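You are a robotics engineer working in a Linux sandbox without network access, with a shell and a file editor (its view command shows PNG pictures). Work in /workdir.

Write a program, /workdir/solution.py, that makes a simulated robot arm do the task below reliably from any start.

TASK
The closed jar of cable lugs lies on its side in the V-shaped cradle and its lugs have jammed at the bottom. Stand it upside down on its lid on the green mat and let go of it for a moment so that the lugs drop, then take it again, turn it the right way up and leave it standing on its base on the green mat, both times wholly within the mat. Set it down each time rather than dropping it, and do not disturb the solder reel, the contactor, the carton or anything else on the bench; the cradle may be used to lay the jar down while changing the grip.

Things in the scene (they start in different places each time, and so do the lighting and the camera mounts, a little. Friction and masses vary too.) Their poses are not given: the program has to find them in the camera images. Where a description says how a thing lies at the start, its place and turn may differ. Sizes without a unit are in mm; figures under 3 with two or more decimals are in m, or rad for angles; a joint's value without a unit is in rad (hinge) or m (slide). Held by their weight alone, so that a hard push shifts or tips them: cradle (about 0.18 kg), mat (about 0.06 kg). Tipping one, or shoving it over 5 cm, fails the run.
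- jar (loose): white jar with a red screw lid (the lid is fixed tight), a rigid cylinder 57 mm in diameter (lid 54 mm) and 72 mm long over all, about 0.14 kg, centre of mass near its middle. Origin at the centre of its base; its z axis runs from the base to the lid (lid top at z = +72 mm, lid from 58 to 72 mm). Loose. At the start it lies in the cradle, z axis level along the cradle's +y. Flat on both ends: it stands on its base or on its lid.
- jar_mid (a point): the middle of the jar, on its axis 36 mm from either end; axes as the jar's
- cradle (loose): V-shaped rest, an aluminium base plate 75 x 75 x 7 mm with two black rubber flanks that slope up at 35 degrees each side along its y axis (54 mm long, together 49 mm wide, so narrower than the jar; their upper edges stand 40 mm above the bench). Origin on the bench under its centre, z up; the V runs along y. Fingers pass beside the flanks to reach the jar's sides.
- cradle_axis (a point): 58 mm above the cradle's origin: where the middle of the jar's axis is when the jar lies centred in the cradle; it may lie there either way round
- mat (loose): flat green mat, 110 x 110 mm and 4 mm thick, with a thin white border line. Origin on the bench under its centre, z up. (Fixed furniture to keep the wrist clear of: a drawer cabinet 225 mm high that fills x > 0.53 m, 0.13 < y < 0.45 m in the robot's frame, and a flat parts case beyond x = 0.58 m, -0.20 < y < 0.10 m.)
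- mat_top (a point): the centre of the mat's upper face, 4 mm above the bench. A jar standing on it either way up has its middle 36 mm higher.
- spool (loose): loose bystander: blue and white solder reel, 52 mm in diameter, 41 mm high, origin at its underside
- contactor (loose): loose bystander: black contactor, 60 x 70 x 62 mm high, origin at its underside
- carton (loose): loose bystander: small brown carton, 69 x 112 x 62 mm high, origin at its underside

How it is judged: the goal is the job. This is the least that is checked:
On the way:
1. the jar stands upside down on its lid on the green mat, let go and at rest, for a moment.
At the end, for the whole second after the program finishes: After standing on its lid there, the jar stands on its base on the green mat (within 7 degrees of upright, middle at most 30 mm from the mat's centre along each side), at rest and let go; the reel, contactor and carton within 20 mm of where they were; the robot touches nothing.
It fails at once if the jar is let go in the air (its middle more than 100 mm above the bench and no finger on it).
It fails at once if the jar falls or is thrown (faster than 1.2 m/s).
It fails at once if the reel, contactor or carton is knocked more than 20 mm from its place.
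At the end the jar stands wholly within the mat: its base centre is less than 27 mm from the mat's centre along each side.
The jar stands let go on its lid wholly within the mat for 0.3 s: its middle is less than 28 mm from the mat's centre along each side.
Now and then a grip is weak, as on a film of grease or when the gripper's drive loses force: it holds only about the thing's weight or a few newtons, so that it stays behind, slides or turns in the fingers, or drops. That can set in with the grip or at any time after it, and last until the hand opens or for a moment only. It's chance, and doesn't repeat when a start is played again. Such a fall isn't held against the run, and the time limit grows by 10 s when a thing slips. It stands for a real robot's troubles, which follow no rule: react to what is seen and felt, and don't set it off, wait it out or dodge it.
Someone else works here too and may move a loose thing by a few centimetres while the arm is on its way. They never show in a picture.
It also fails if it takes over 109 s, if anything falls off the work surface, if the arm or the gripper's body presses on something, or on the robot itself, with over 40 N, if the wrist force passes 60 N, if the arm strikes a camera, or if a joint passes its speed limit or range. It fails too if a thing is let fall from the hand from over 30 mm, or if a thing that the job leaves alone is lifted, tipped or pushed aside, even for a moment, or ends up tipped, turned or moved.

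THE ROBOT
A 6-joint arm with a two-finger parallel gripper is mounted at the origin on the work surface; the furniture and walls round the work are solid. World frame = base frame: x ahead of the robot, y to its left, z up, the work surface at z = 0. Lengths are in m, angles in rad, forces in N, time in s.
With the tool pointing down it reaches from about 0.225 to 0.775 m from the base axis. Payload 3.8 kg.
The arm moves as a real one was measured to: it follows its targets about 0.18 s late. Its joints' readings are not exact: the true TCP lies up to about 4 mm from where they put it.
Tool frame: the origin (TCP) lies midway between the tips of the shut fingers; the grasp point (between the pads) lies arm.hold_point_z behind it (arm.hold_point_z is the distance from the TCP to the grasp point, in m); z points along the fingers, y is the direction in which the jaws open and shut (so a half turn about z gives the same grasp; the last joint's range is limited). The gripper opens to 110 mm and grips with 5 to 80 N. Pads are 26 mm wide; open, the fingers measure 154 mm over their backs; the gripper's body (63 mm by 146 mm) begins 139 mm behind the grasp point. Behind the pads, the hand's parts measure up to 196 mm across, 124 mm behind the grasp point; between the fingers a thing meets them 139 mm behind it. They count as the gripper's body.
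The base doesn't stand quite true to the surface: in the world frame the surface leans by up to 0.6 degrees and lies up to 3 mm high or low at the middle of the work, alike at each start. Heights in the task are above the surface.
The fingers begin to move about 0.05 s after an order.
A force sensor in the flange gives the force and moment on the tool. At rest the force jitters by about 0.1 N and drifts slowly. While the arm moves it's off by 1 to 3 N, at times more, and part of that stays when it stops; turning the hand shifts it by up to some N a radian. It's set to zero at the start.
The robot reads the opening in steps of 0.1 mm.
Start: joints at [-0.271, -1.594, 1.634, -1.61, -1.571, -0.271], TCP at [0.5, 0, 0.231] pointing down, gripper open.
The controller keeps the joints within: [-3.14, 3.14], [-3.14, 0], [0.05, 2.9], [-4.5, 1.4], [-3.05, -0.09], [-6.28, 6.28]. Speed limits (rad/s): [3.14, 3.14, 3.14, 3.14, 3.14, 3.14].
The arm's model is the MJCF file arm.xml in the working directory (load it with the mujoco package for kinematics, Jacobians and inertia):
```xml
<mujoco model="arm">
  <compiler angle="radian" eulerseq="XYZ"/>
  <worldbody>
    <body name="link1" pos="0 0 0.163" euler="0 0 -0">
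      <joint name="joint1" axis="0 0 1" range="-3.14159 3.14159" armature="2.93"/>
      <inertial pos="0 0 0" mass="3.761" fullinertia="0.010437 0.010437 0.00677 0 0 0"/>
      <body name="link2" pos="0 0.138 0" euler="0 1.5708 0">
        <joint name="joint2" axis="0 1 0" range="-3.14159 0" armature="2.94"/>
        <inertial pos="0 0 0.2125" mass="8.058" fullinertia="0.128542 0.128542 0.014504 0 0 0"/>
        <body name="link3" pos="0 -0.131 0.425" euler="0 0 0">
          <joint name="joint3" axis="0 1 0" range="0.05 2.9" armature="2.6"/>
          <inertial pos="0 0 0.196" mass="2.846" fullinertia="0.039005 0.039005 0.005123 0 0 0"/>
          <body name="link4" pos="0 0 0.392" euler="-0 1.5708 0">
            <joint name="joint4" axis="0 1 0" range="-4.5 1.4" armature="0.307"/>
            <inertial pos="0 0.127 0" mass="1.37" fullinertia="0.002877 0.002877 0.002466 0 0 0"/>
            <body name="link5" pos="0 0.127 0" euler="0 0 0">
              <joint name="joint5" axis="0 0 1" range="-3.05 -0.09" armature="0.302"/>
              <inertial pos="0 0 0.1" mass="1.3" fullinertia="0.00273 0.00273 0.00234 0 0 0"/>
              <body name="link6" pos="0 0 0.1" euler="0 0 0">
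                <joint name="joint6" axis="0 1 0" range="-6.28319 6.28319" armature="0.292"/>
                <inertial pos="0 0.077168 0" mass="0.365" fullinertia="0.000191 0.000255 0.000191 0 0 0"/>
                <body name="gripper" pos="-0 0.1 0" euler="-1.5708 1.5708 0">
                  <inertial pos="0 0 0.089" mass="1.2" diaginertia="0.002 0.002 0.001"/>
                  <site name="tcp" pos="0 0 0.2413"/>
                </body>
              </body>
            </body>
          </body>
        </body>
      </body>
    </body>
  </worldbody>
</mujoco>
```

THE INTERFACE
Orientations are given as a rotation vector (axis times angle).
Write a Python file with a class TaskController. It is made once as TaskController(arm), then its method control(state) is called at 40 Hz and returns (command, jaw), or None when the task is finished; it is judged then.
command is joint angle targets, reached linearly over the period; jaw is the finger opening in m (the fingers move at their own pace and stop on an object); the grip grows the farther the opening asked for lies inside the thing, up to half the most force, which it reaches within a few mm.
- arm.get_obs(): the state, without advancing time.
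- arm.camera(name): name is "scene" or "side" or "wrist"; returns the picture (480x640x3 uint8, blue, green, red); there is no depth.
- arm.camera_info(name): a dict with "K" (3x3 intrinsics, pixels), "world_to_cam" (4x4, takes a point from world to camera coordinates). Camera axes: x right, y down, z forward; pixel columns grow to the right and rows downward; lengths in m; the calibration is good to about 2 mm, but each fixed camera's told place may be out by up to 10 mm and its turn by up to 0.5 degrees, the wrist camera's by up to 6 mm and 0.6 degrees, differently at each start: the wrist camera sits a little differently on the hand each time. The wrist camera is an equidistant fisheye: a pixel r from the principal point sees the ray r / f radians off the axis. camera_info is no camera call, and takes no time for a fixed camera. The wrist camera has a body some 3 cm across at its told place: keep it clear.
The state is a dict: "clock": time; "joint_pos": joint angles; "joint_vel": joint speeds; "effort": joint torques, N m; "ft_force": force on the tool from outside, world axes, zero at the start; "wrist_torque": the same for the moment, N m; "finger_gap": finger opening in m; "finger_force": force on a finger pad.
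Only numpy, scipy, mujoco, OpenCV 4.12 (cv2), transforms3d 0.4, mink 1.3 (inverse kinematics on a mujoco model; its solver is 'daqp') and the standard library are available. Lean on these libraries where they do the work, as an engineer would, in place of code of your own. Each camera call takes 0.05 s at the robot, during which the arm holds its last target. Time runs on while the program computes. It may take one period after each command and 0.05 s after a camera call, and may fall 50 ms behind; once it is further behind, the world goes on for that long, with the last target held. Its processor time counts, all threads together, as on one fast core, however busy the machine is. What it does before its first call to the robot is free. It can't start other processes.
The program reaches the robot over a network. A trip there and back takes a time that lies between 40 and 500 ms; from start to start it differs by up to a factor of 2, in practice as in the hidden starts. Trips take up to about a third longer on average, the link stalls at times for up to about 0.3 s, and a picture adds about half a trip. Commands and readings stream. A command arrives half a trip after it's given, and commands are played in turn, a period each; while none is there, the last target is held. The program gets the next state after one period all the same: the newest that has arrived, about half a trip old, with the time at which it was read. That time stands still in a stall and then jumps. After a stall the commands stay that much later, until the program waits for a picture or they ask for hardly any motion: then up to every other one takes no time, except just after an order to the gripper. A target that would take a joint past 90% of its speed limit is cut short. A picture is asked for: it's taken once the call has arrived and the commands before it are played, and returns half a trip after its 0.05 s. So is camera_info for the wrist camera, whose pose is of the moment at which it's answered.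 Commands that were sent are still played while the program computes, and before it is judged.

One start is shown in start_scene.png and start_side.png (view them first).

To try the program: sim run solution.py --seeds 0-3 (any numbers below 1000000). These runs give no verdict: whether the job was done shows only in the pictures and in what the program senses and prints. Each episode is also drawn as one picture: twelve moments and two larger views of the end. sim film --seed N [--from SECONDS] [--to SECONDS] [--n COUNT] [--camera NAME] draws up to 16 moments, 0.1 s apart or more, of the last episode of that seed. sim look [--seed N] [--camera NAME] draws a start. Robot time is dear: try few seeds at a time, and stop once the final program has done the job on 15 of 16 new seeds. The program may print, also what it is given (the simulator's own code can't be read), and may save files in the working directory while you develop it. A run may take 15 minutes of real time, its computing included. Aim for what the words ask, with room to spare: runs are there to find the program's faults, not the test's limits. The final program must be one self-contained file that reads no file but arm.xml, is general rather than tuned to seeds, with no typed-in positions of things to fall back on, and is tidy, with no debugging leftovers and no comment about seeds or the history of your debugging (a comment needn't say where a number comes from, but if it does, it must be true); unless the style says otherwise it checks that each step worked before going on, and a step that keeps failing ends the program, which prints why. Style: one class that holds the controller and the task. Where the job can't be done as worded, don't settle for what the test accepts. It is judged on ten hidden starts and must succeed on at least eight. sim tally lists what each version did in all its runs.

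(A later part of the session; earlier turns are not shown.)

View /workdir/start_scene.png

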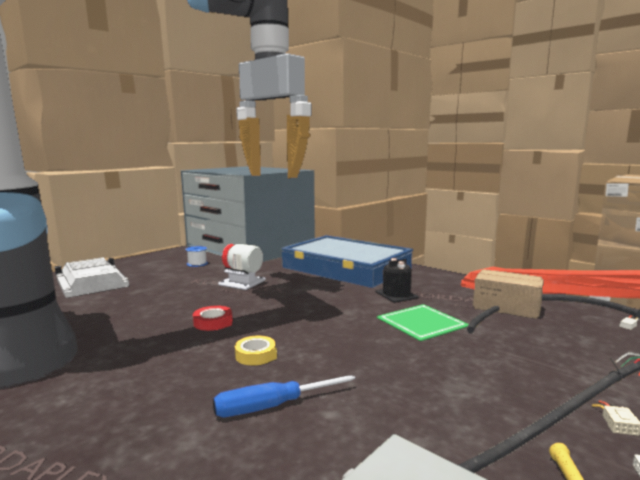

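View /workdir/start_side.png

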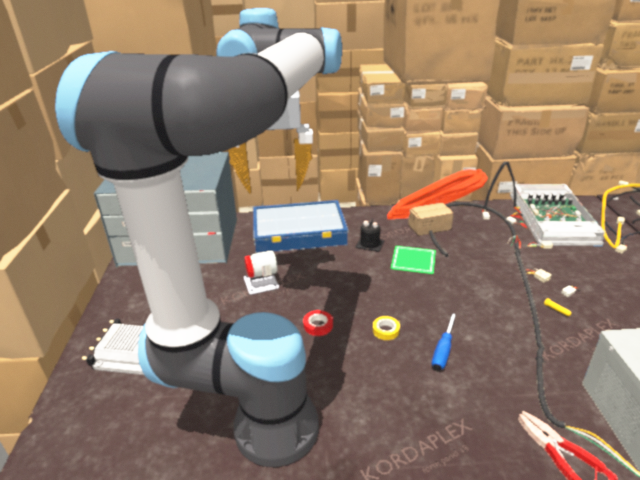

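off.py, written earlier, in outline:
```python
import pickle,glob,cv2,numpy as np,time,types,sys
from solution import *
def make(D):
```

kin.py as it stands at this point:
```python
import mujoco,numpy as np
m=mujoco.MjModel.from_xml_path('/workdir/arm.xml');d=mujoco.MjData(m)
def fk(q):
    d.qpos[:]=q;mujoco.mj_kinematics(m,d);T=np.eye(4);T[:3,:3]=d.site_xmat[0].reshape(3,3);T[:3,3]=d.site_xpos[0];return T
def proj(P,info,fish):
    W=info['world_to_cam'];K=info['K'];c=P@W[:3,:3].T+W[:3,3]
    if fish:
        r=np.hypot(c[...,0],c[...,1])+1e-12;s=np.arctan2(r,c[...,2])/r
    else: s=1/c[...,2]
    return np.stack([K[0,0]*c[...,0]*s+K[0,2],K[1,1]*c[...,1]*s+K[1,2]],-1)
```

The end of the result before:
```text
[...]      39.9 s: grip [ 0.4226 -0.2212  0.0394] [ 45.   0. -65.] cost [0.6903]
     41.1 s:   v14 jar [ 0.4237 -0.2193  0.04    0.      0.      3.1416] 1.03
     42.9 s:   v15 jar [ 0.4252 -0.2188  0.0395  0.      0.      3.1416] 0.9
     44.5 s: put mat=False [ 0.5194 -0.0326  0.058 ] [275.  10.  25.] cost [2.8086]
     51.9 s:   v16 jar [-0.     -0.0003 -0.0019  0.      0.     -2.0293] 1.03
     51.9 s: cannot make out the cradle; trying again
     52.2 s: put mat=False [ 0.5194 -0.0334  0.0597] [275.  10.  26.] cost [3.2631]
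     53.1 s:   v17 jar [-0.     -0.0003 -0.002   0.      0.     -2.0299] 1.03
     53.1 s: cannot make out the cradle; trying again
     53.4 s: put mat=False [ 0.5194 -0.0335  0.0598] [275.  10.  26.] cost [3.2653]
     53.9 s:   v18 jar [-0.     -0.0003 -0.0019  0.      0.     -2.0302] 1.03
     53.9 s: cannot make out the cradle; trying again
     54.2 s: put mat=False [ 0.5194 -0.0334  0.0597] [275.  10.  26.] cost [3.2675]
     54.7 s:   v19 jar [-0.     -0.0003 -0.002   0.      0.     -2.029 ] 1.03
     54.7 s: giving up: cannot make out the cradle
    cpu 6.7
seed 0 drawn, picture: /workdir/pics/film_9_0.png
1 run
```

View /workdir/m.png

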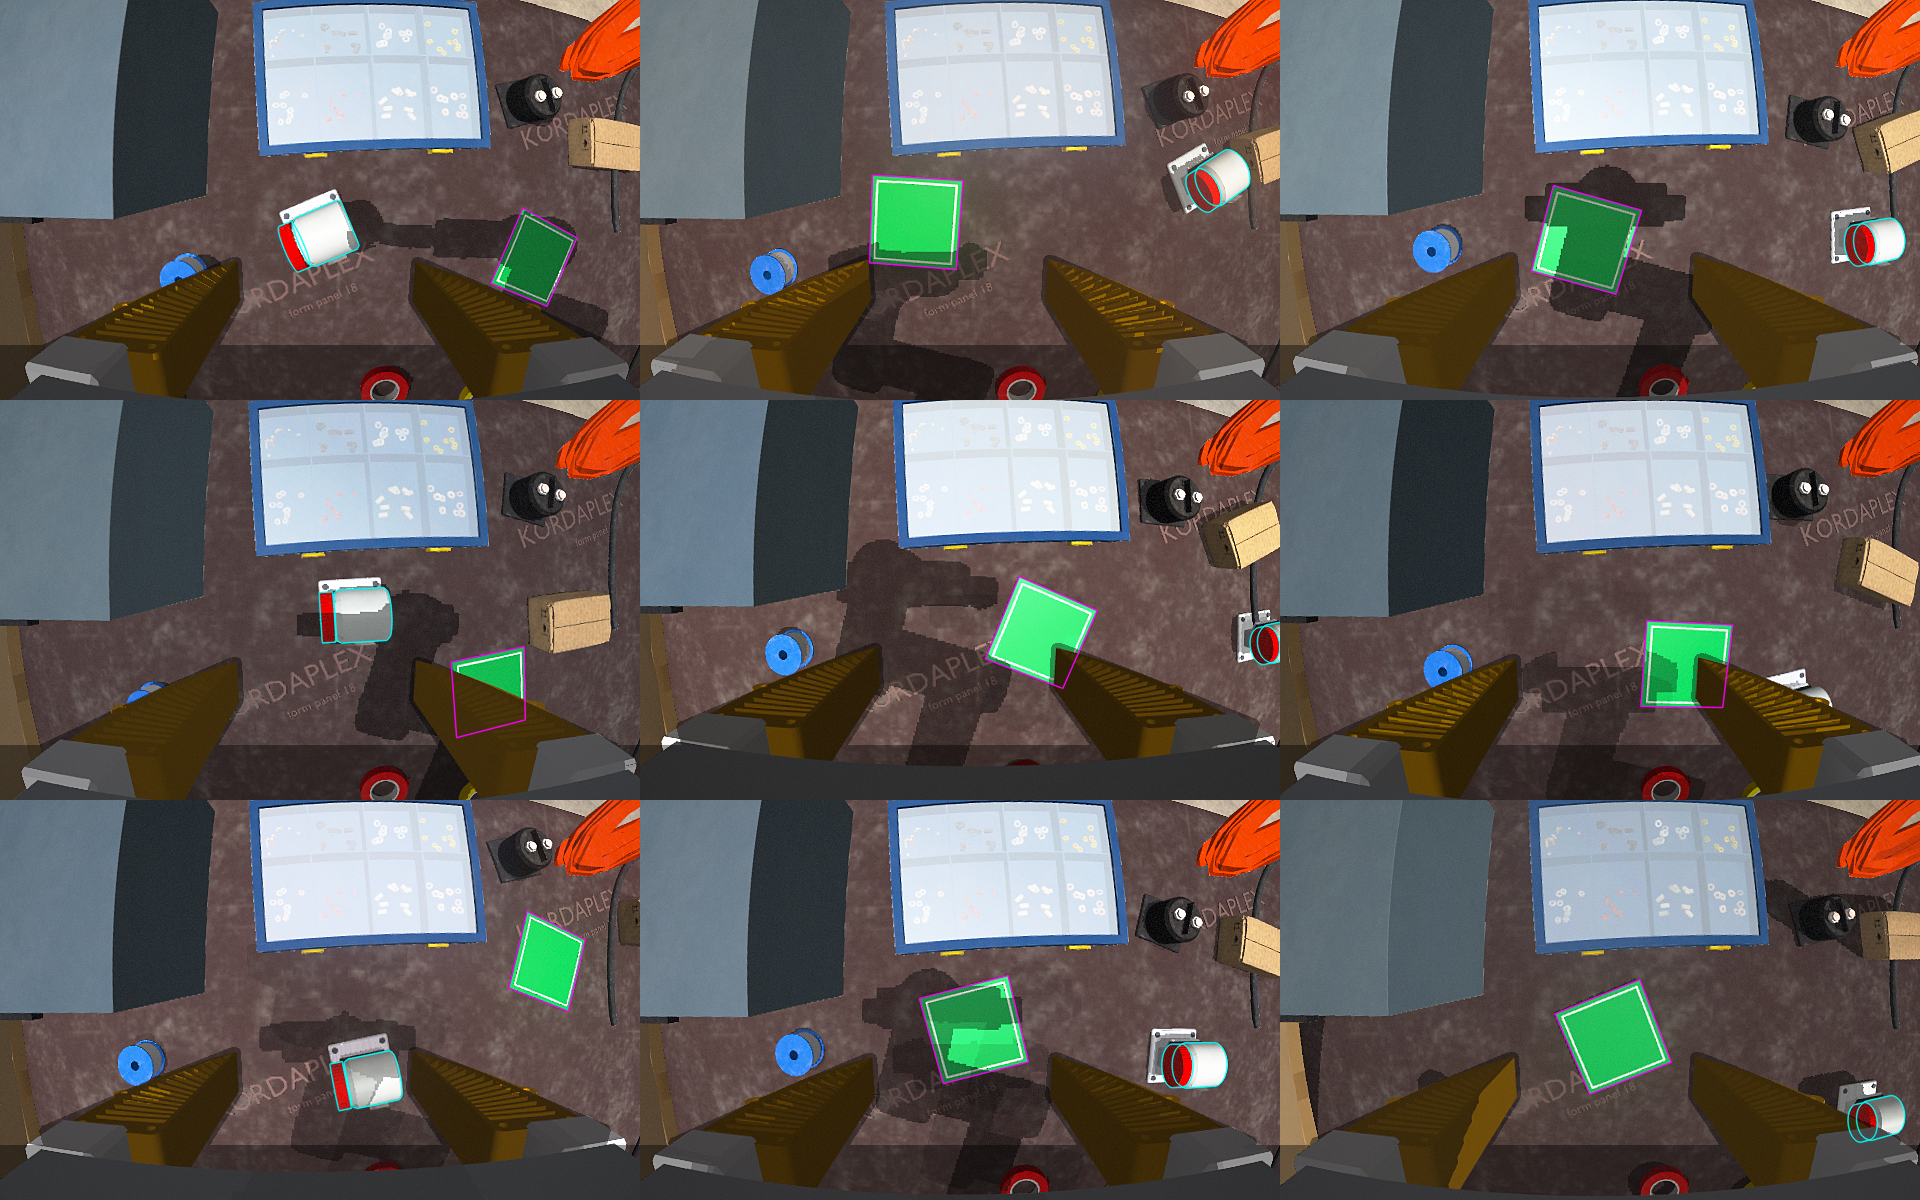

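```bash
cd /workdir; cat > show.py <<'E'
from off import *
def load(p):
    L=pickle.load(open(p,'rb'));c=TaskController(types.SimpleNamespace(hold_point_z=.0189));c.intrinsics=L['K'];c.camera_in_hand=L['C'];return L,c
def sheet(out,n=5):
    while len(out)%n: out.append(out[0]*0)
    return np.vstack([np.hstack(out[i:i+n]) for i in range(0,len(out),n)])
if __name__=='__main__':
    L,c=load(glob.glob(f'logs/*{sys.argv[1]}*')[0]);out=[]
    ids=list(map(int,sys.argv[2:])) or range(len(L['views']))
    for i in ids:
        V=L['views'][i];c.state=V['st'];v=c._view(V['pic'],V['hand']);o=V['pic'].copy()
        for n in ('jar','mat','cradle'):
            f=[x for x in V['fits'] if x[0]==n]
            if f: draw(c,v,o,getattr(c,n+'_shape'),max(f,key=lambda x:x[2])[1],(255,255,0) if n=='jar' else (255,0,255))
        o=o[40:420,128:512].copy();cv2.putText(o,f"{i} t={V['st']['clock']:.1f}",(5,20),0,.6,(0,255,255),2);out.append(o)
    cv2.imwrite('m.png',sheet(out))
E
python show.py 18328; python -c "
import pickle,glob,numpy as np,cv2
from kin import *
np.set_printoptions(precision=4,suppress=True,linewidth=170)
L=pickle.load(open(glob.glob('logs/18328*')[0],'rb'));l=L['log']
for a,b in ((18.2,19.8),(24,28.5),(33.3,34.6),(37.7,39)):
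  for r in l[(l[:,0]>a)&(l[:,0]<b)][::3]:
    T=fk(r[13:19]);print(r[:7],r[9].round(4),(T[:3,3]-.0189*T[:3,2])[2].round(4),abs(r[25:]).max().round(3))
  print()
cv2.imwrite('m2.png',cv2.resize((np.clip(L['clutter'][::-1,::-1]*2500,-40,215)+40).astype(np.uint8)*(L['clutter'][::-1,::-1]>0),None,fx=3,fy=3))
"
```

View /workdir/m.png

View /workdir/pics/film_9_0.png

View /workdir/m2.png

```text
[ 18.2833 -11.3254  -8.398   -0.1829   0.0821   0.       0.045 ] 0.0542 0.0542 0.002
[ 18.3583 -11.6415  -8.3123   0.1701   0.0821   0.       0.045 ] 0.0542 0.0542 0.002
[ 18.425  -11.5964  -8.3888   0.3721   0.0821   0.       0.045 ] 0.0542 0.0542 0.001
[ 18.4917 -11.5734  -8.4578   0.1696   0.0704   0.       0.045 ] 0.0542 0.0542 0.003
[ 18.5667 -11.8533  -7.9649   3.813    0.0553  39.9581   0.045 ] 0.0542 0.0544 0.004
[ 18.6333 -11.3255  -8.2322   2.8079   0.0553  39.9405   0.045 ] 0.0543 0.0544 0.003
[ 18.7333 -11.318   -7.5958   3.4645   0.0553  39.9405   0.045 ] 0.0569 0.0544 0.002
[ 18.8083 -11.3546  -8.0648   3.4825   0.0553  39.9403   0.045 ] 0.0622 0.0544 0.002
[ 18.875  -11.5226  -8.0833   2.6786   0.0553  39.9382   0.045 ] 0.0699 0.0544 0.004
[ 18.95   -11.4718  -8.3244  -3.4132   0.0552  39.9186   0.045 ] 0.0793 0.0547 0.04
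[ 19.025  -11.7877  -8.6893  -4.3491   0.0552  39.9144   0.045 ] 0.0896 0.0564 0.109
[ 19.1    -11.7784  -8.3551  -4.6357   0.0552  39.9157   0.045 ] 0.0999 0.0604 0.183
[ 19.1833 -12.7347  -8.7145  -4.0685   0.0552  39.916    0.045 ] 0.1093 0.0674 0.262
[ 19.25   -12.75    -8.3462  -4.372    0.0552  39.916    0.045 ] 0.117 0.0747 0.307
[ 19.325  -11.7809  -8.7039  -4.7663   0.0552  39.9161   0.045 ] 0.1223 0.0839 0.337
[ 19.4083 -11.9769  -8.4071  -4.3878   0.0552  39.9162   0.045 ] 0.1248 0.0947 0.335
[ 19.4833 -12.3709  -8.4207  -4.1889   0.0552  39.9165   0.045 ] 0.125 0.1039 0.302
[ 19.55   -11.9007  -8.555   -4.1448   0.0552  39.9166   0.045 ] 0.125 0.1111 0.251
[ 19.6083 -11.5212  -7.7612  -3.9856   0.0552  39.9166   0.045 ] 0.125 0.1162 0.196
[ 19.7083 -11.9714  -8.4828  -3.223    0.0552  39.9165   0.045 ] 0.125 0.1216 0.069
[ 19.775  -11.6523  -8.2837  -3.8555   0.0552  39.9162   0.045 ] 0.125 0.1232 0.082

[ 24.0083 -10.6621  -4.0759  -2.8626   0.0552  39.9286   0.045 ] 0.0812 0.1215 0.122
[ 24.0583 -10.3495  -3.977   -3.4579   0.0552  39.9284   0.045 ] 0.0712 0.1188 0.193
[ 24.0583 -10.3495  -3.977   -3.4579   0.0552  39.9284   0.045 ] 0.064 0.1188 0.193
[ 24.0583 -10.3495  -3.977   -3.4579   0.0552  39.9284   0.045 ] 0.0605 0.1188 0.193
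[ 24.3083 -10.1609  -4.6642  -5.0816   0.0552  39.928    0.045 ] 0.0601 0.0921 0.215
[ 24.3917 -10.4039  -4.0387  -4.2837   0.0552  39.9283   0.045 ] 0.059 0.0877 0.103
[ 24.4667 -10.6226  -4.3543  -2.2345   0.0552  39.9285   0.045 ] 0.057 0.085 0.164
[ 24.5333 -10.2082  -4.7966  -2.3803   0.0552  39.9286   0.045 ] 0.0544 0.0803 0.248
[24.5917 -9.8032 -3.9446 -2.5409  0.0552 39.9284  0.045 ] 0.0513 0.075 0.261
[ 24.6917 -10.5863  -3.8311  -4.6134   0.0552  39.9281   0.045 ] 0.0482 0.0667 0.182
[ 24.7667 -10.6283  -4.4065  -4.4663   0.0552  39.9282   0.045 ] 0.0453 0.063 0.105
[ 24.8333 -10.2128  -3.8292  -3.9317   0.0552  39.9281   0.045 ] 0.0429 0.061 0.076
[ 24.9167 -10.2006  -4.1705  -3.6871   0.0552  39.9285   0.045 ] 0.0412 0.059 0.072
[ 24.9833 -10.1544  -4.4144  -3.3854   0.0552  39.9282   0.045 ] 0.0404 0.0572 0.084
[25.0667 -9.7891 -3.9013 -3.5997  0.0552 39.9283  0.045 ] 0.0403 0.0544 0.099
[ 25.1333 -10.0625  -4.1849  -3.7776   0.0552  39.9283   0.045 ] 0.0403 0.0519 0.106
[ 25.2083 -10.0304  -3.7006  -2.5229   0.0552  39.9309   0.045 ] 0.0403 0.049 0.104
[ 25.275  -10.5168  -2.6359   3.7066   0.0552  39.862    0.045 ] 0.0403 0.0468 0.101
[25.3583 -9.1413 -0.1434  9.9442  0.0549 39.7317  0.045 ] 0.0403 0.0447 0.081
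[25.4333 -8.6815 -0.6377 12.0701  0.0548 39.6586  0.045 ] 0.0403 0.0432 0.054
[25.5083 -8.4238 -1.2976 11.6758  0.0547 39.6085  0.045 ] 0.0403 0.0422 0.029
[25.5667 -9.1901 -2.7116  6.5329  0.0545 39.5812  0.045 ] 0.0403 0.0417 0.017
[ 25.6417 -10.0385  -2.8705   7.7975   0.0545  39.6087   0.045 ] 0.04 0.0413 0.007
[25.7333 -9.7823 -1.5168 10.6748  0.0545 39.6002  0.045 ] 0.0395 0.0412 0.003
[ 25.8167 -10.1368  -1.18    10.5933   0.0545  39.5993   0.045 ] 0.0391 0.0412 0.002
[25.8917 -9.8045 -0.7692 11.5312  0.0545 39.5964  0.045 ] 0.0386 0.0411 0.005
[25.9417 -9.9039 -0.8903 12.6092  0.0545 39.5962  0.045 ] 0.0382 0.0411 0.011
[ 26.0333 -10.0733   0.1767  16.6972   0.0545  39.5965   0.045 ] 0.0399 0.0409 0.011
[ 26.1083 -10.1101   0.9191  19.9136   0.0545  39.6061   0.045 ] 0.0399 0.0407 0.014
[ 26.1917 -10.84     2.2077  22.1281   0.0545  39.6264   0.045 ] 0.0399 0.0406 0.004
[ 26.2583 -10.4086  -2.1554  15.7464   0.0545  39.6374   0.045 ] 0.0399 0.0407 0.011
[ 26.325  -10.0503  -4.6508  11.5231   0.0545  39.6432   0.045 ] 0.0399 0.0409 0.008
[26.4    -9.7142 -5.2152 10.0552  0.0545 39.6461  0.045 ] 0.0399 0.0409 0.005
[26.4833 -9.506  -5.3339  9.511   0.0545 39.6445  0.045 ] 0.0399 0.041 0.006
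[26.5667 -9.8331 -5.3947  9.378   0.0545 39.6449  0.045 ] 0.0399 0.041 0.002
[26.6333 -9.6361 -5.145   8.8002  0.0545 39.6449  0.045 ] 0.0399 0.041 0.003
[26.7167 -9.441  -5.4369  8.9962  0.0545 39.645   0.045 ] 0.0399 0.041 0.002
[26.7917 -9.8155 -5.3399  8.7169  0.0545 39.645   0.045 ] 0.0399 0.041 0.002
[26.8667 -9.8357 -5.6442  8.9215  0.0545 39.645   0.045 ] 0.0399 0.041 0.002
[26.9167 -9.614  -5.5303  8.9843  0.0545 39.645   0.045 ] 0.0399 0.041 0.003
[26.9167 -9.614  -5.5303  8.9843  0.0545 39.645   0.045 ] 0.0399 0.041 0.003
[26.9167 -9.614  -5.5303  8.9843  0.0545 39.645   0.045 ] 0.0399 0.041 0.003
[27.15   -9.6516 -5.4586  9.1828  0.0545 39.6447  0.045 ] 0.0399 0.041 0.002
[27.2333 -9.929  -5.2885  8.8618  0.0545 39.6448  0.045 ] 0.0399 0.041 0.003
[27.3167 -9.8583 -5.3314  9.1067  0.0545 39.6448  0.045 ] 0.0399 0.041 0.002
[27.375  -9.8788 -5.4139  9.1693  0.0545 39.6447  0.045 ] 0.0399 0.041 0.003
[27.4583 -9.8773 -5.6208  8.8052  0.0545 39.6448  0.045 ] 0.0399 0.041 0.001
[27.7917 -9.532  -5.3326  8.8718  0.0545 39.6448  0.082 ] 0.0399 0.041 0.001
[27.8667 -9.8283 -5.6704  9.1598  0.0545 39.6447  0.082 ] 0.0399 0.041 0.001
[27.95   -9.4992 -5.7188  9.3977  0.0545 39.6448  0.082 ] 0.0399 0.041 0.003
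[ 28.0167 -10.1688  -3.6532  -1.1608   0.0662   0.       0.082 ] 0.0399 0.0403 0.022
[28.0917 -9.961  -4.1207 -0.8599  0.0788  0.      0.082 ] 0.0418 0.04 0.001
[28.1667 -9.7996 -4.0408 -0.2668  0.0814  0.      0.082 ] 0.0471 0.0399 0.002
[28.25   -9.9062 -4.4035 -0.8919  0.0819  0.      0.082 ] 0.0555 0.0399 0.003
[ 28.3167 -10.3095  -3.8982  -0.973    0.0819   0.       0.082 ] 0.0662 0.0402 0.033
[28.3833 -9.8401 -4.5125 -1.3694  0.0819  0.      0.082 ] 0.0783 0.0414 0.104
[ 28.4167 -11.0314  -4.2434  -1.0444   0.0821   0.       0.082 ] 0.0908 0.0425 0.151
[ 28.4167 -11.0314  -4.2434  -1.0444   0.0821   0.       0.082 ] 0.1025 0.0425 0.151
[ 28.4167 -11.0314  -4.2434  -1.0444   0.0821   0.       0.082 ] 0.1125 0.0425 0.151

[33.3083 -9.3304 -2.8557  2.6999  0.0821  0.      0.082 ] 0.1003 0.1239 0.061
[33.3833 -9.9948 -3.3452  3.0782  0.0821  0.      0.082 ] 0.0904 0.1215 0.127
[33.4417 -9.5315 -3.6096  3.5105  0.0821  0.      0.082 ] 0.08 0.1184 0.185
[ 33.525  -10.2028  -3.4699   3.5448   0.0821   0.       0.082 ] 0.0697 0.1119 0.262
[33.6083 -8.9555 -3.2854  3.5359  0.0821  0.      0.082 ] 0.0601 0.1033 0.326
[33.6833 -9.1266 -3.6294  3.5703  0.0821  0.      0.082 ] 0.0518 0.0942 0.366
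[33.7417 -9.4114 -4.0473  1.9098  0.0821  0.      0.082 ] 0.0452 0.0867 0.379
[ 33.825  -10.4939  -0.524   13.0563   0.0821   4.5138   0.082 ] 0.0407 0.0758 0.34
[ 33.9    -20.8953   1.7461  41.8099   0.0821  18.7962   0.082 ] 0.0399 0.0669 0.226
[33.975  -9.4601 -4.9954  1.8252  0.0821  0.      0.082 ] 0.0423 0.0585 0.464
[ 34.05   -12.3369  -0.8717   5.6604   0.0821   2.002    0.082 ] 0.0474 0.0505 0.24
[ 34.1167 -10.4714  -1.3327   7.641    0.0821   3.693    0.082 ] 0.055 0.0456 0.15
[ 34.2    -10.8311  -0.5478  12.6351   0.0821   7.2167   0.082 ] 0.0644 0.043 0.041
[ 34.275  -10.5285  -2.2898   5.7885   0.0821   4.4684   0.082 ] 0.075 0.0435 0.049
[34.35   -8.8278 -3.5195  1.3981  0.0821  0.0135  0.082 ] 0.0861 0.0466 0.132
[ 34.4333 -10.1002  -3.0619   1.2898   0.0821   0.       0.082 ] 0.0969 0.0531 0.224
[34.5    -9.2781 -3.1257  1.9452  0.0821  0.      0.082 ] 0.1068 0.0602 0.279
[34.5833 -9.6809 -4.0033  1.0707  0.0821  0.      0.082 ] 0.115 0.0708 0.319

[ 38.05   -10.879   -3.3406   3.9313   0.0821   0.8419   0.082 ] 0.0386 0.0386 0.001
[ 38.1167 -10.937   -3.0664   3.5981   0.0821   0.8468   0.082 ] 0.0389 0.0386 0.001
[ 38.2    -10.5641  -3.1426   4.2792   0.0821   0.8529   0.082 ] 0.0392 0.0386 0.004
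[ 38.2583 -10.7961  -2.5721   3.7348   0.0821   0.8576   0.082 ] 0.0394 0.0386 0.003
[ 38.35   -10.5245  -3.0774   3.8032   0.0821   0.6895   0.045 ] 0.0394 0.0387 0.007
[ 38.4333 -10.5327  -3.6388   3.6734   0.0821   0.5949   0.045 ] 0.0394 0.0388 0.014
[ 38.5083 -10.9856  -3.3785   3.1321   0.0821   0.5359   0.045 ] 0.0394 0.0391 0.016
[ 38.575  -12.236   -1.8416   3.9095   0.079    1.4954   0.045 ] 0.0394 0.0392 0.01
[38.65   -9.2641  0.6082 22.8653  0.0638 37.4709  0.045 ] 0.0394 0.04 0.019
[38.725  -9.8238  0.3071 21.2307  0.063  36.7759  0.082 ] 0.0394 0.0402 0.005
[38.8083 -9.9018  0.7304 21.5115  0.0629 36.9494  0.082 ] 0.0394 0.0403 0.002
[ 38.8833 -10.0634   0.2669  20.9783   0.0627  36.8139   0.082 ] 0.0394 0.0403 0.001
[38.9583 -9.0542  2.6001 13.6849  0.0677  5.4579  0.082 ] 0.0394 0.0403 0.036
```

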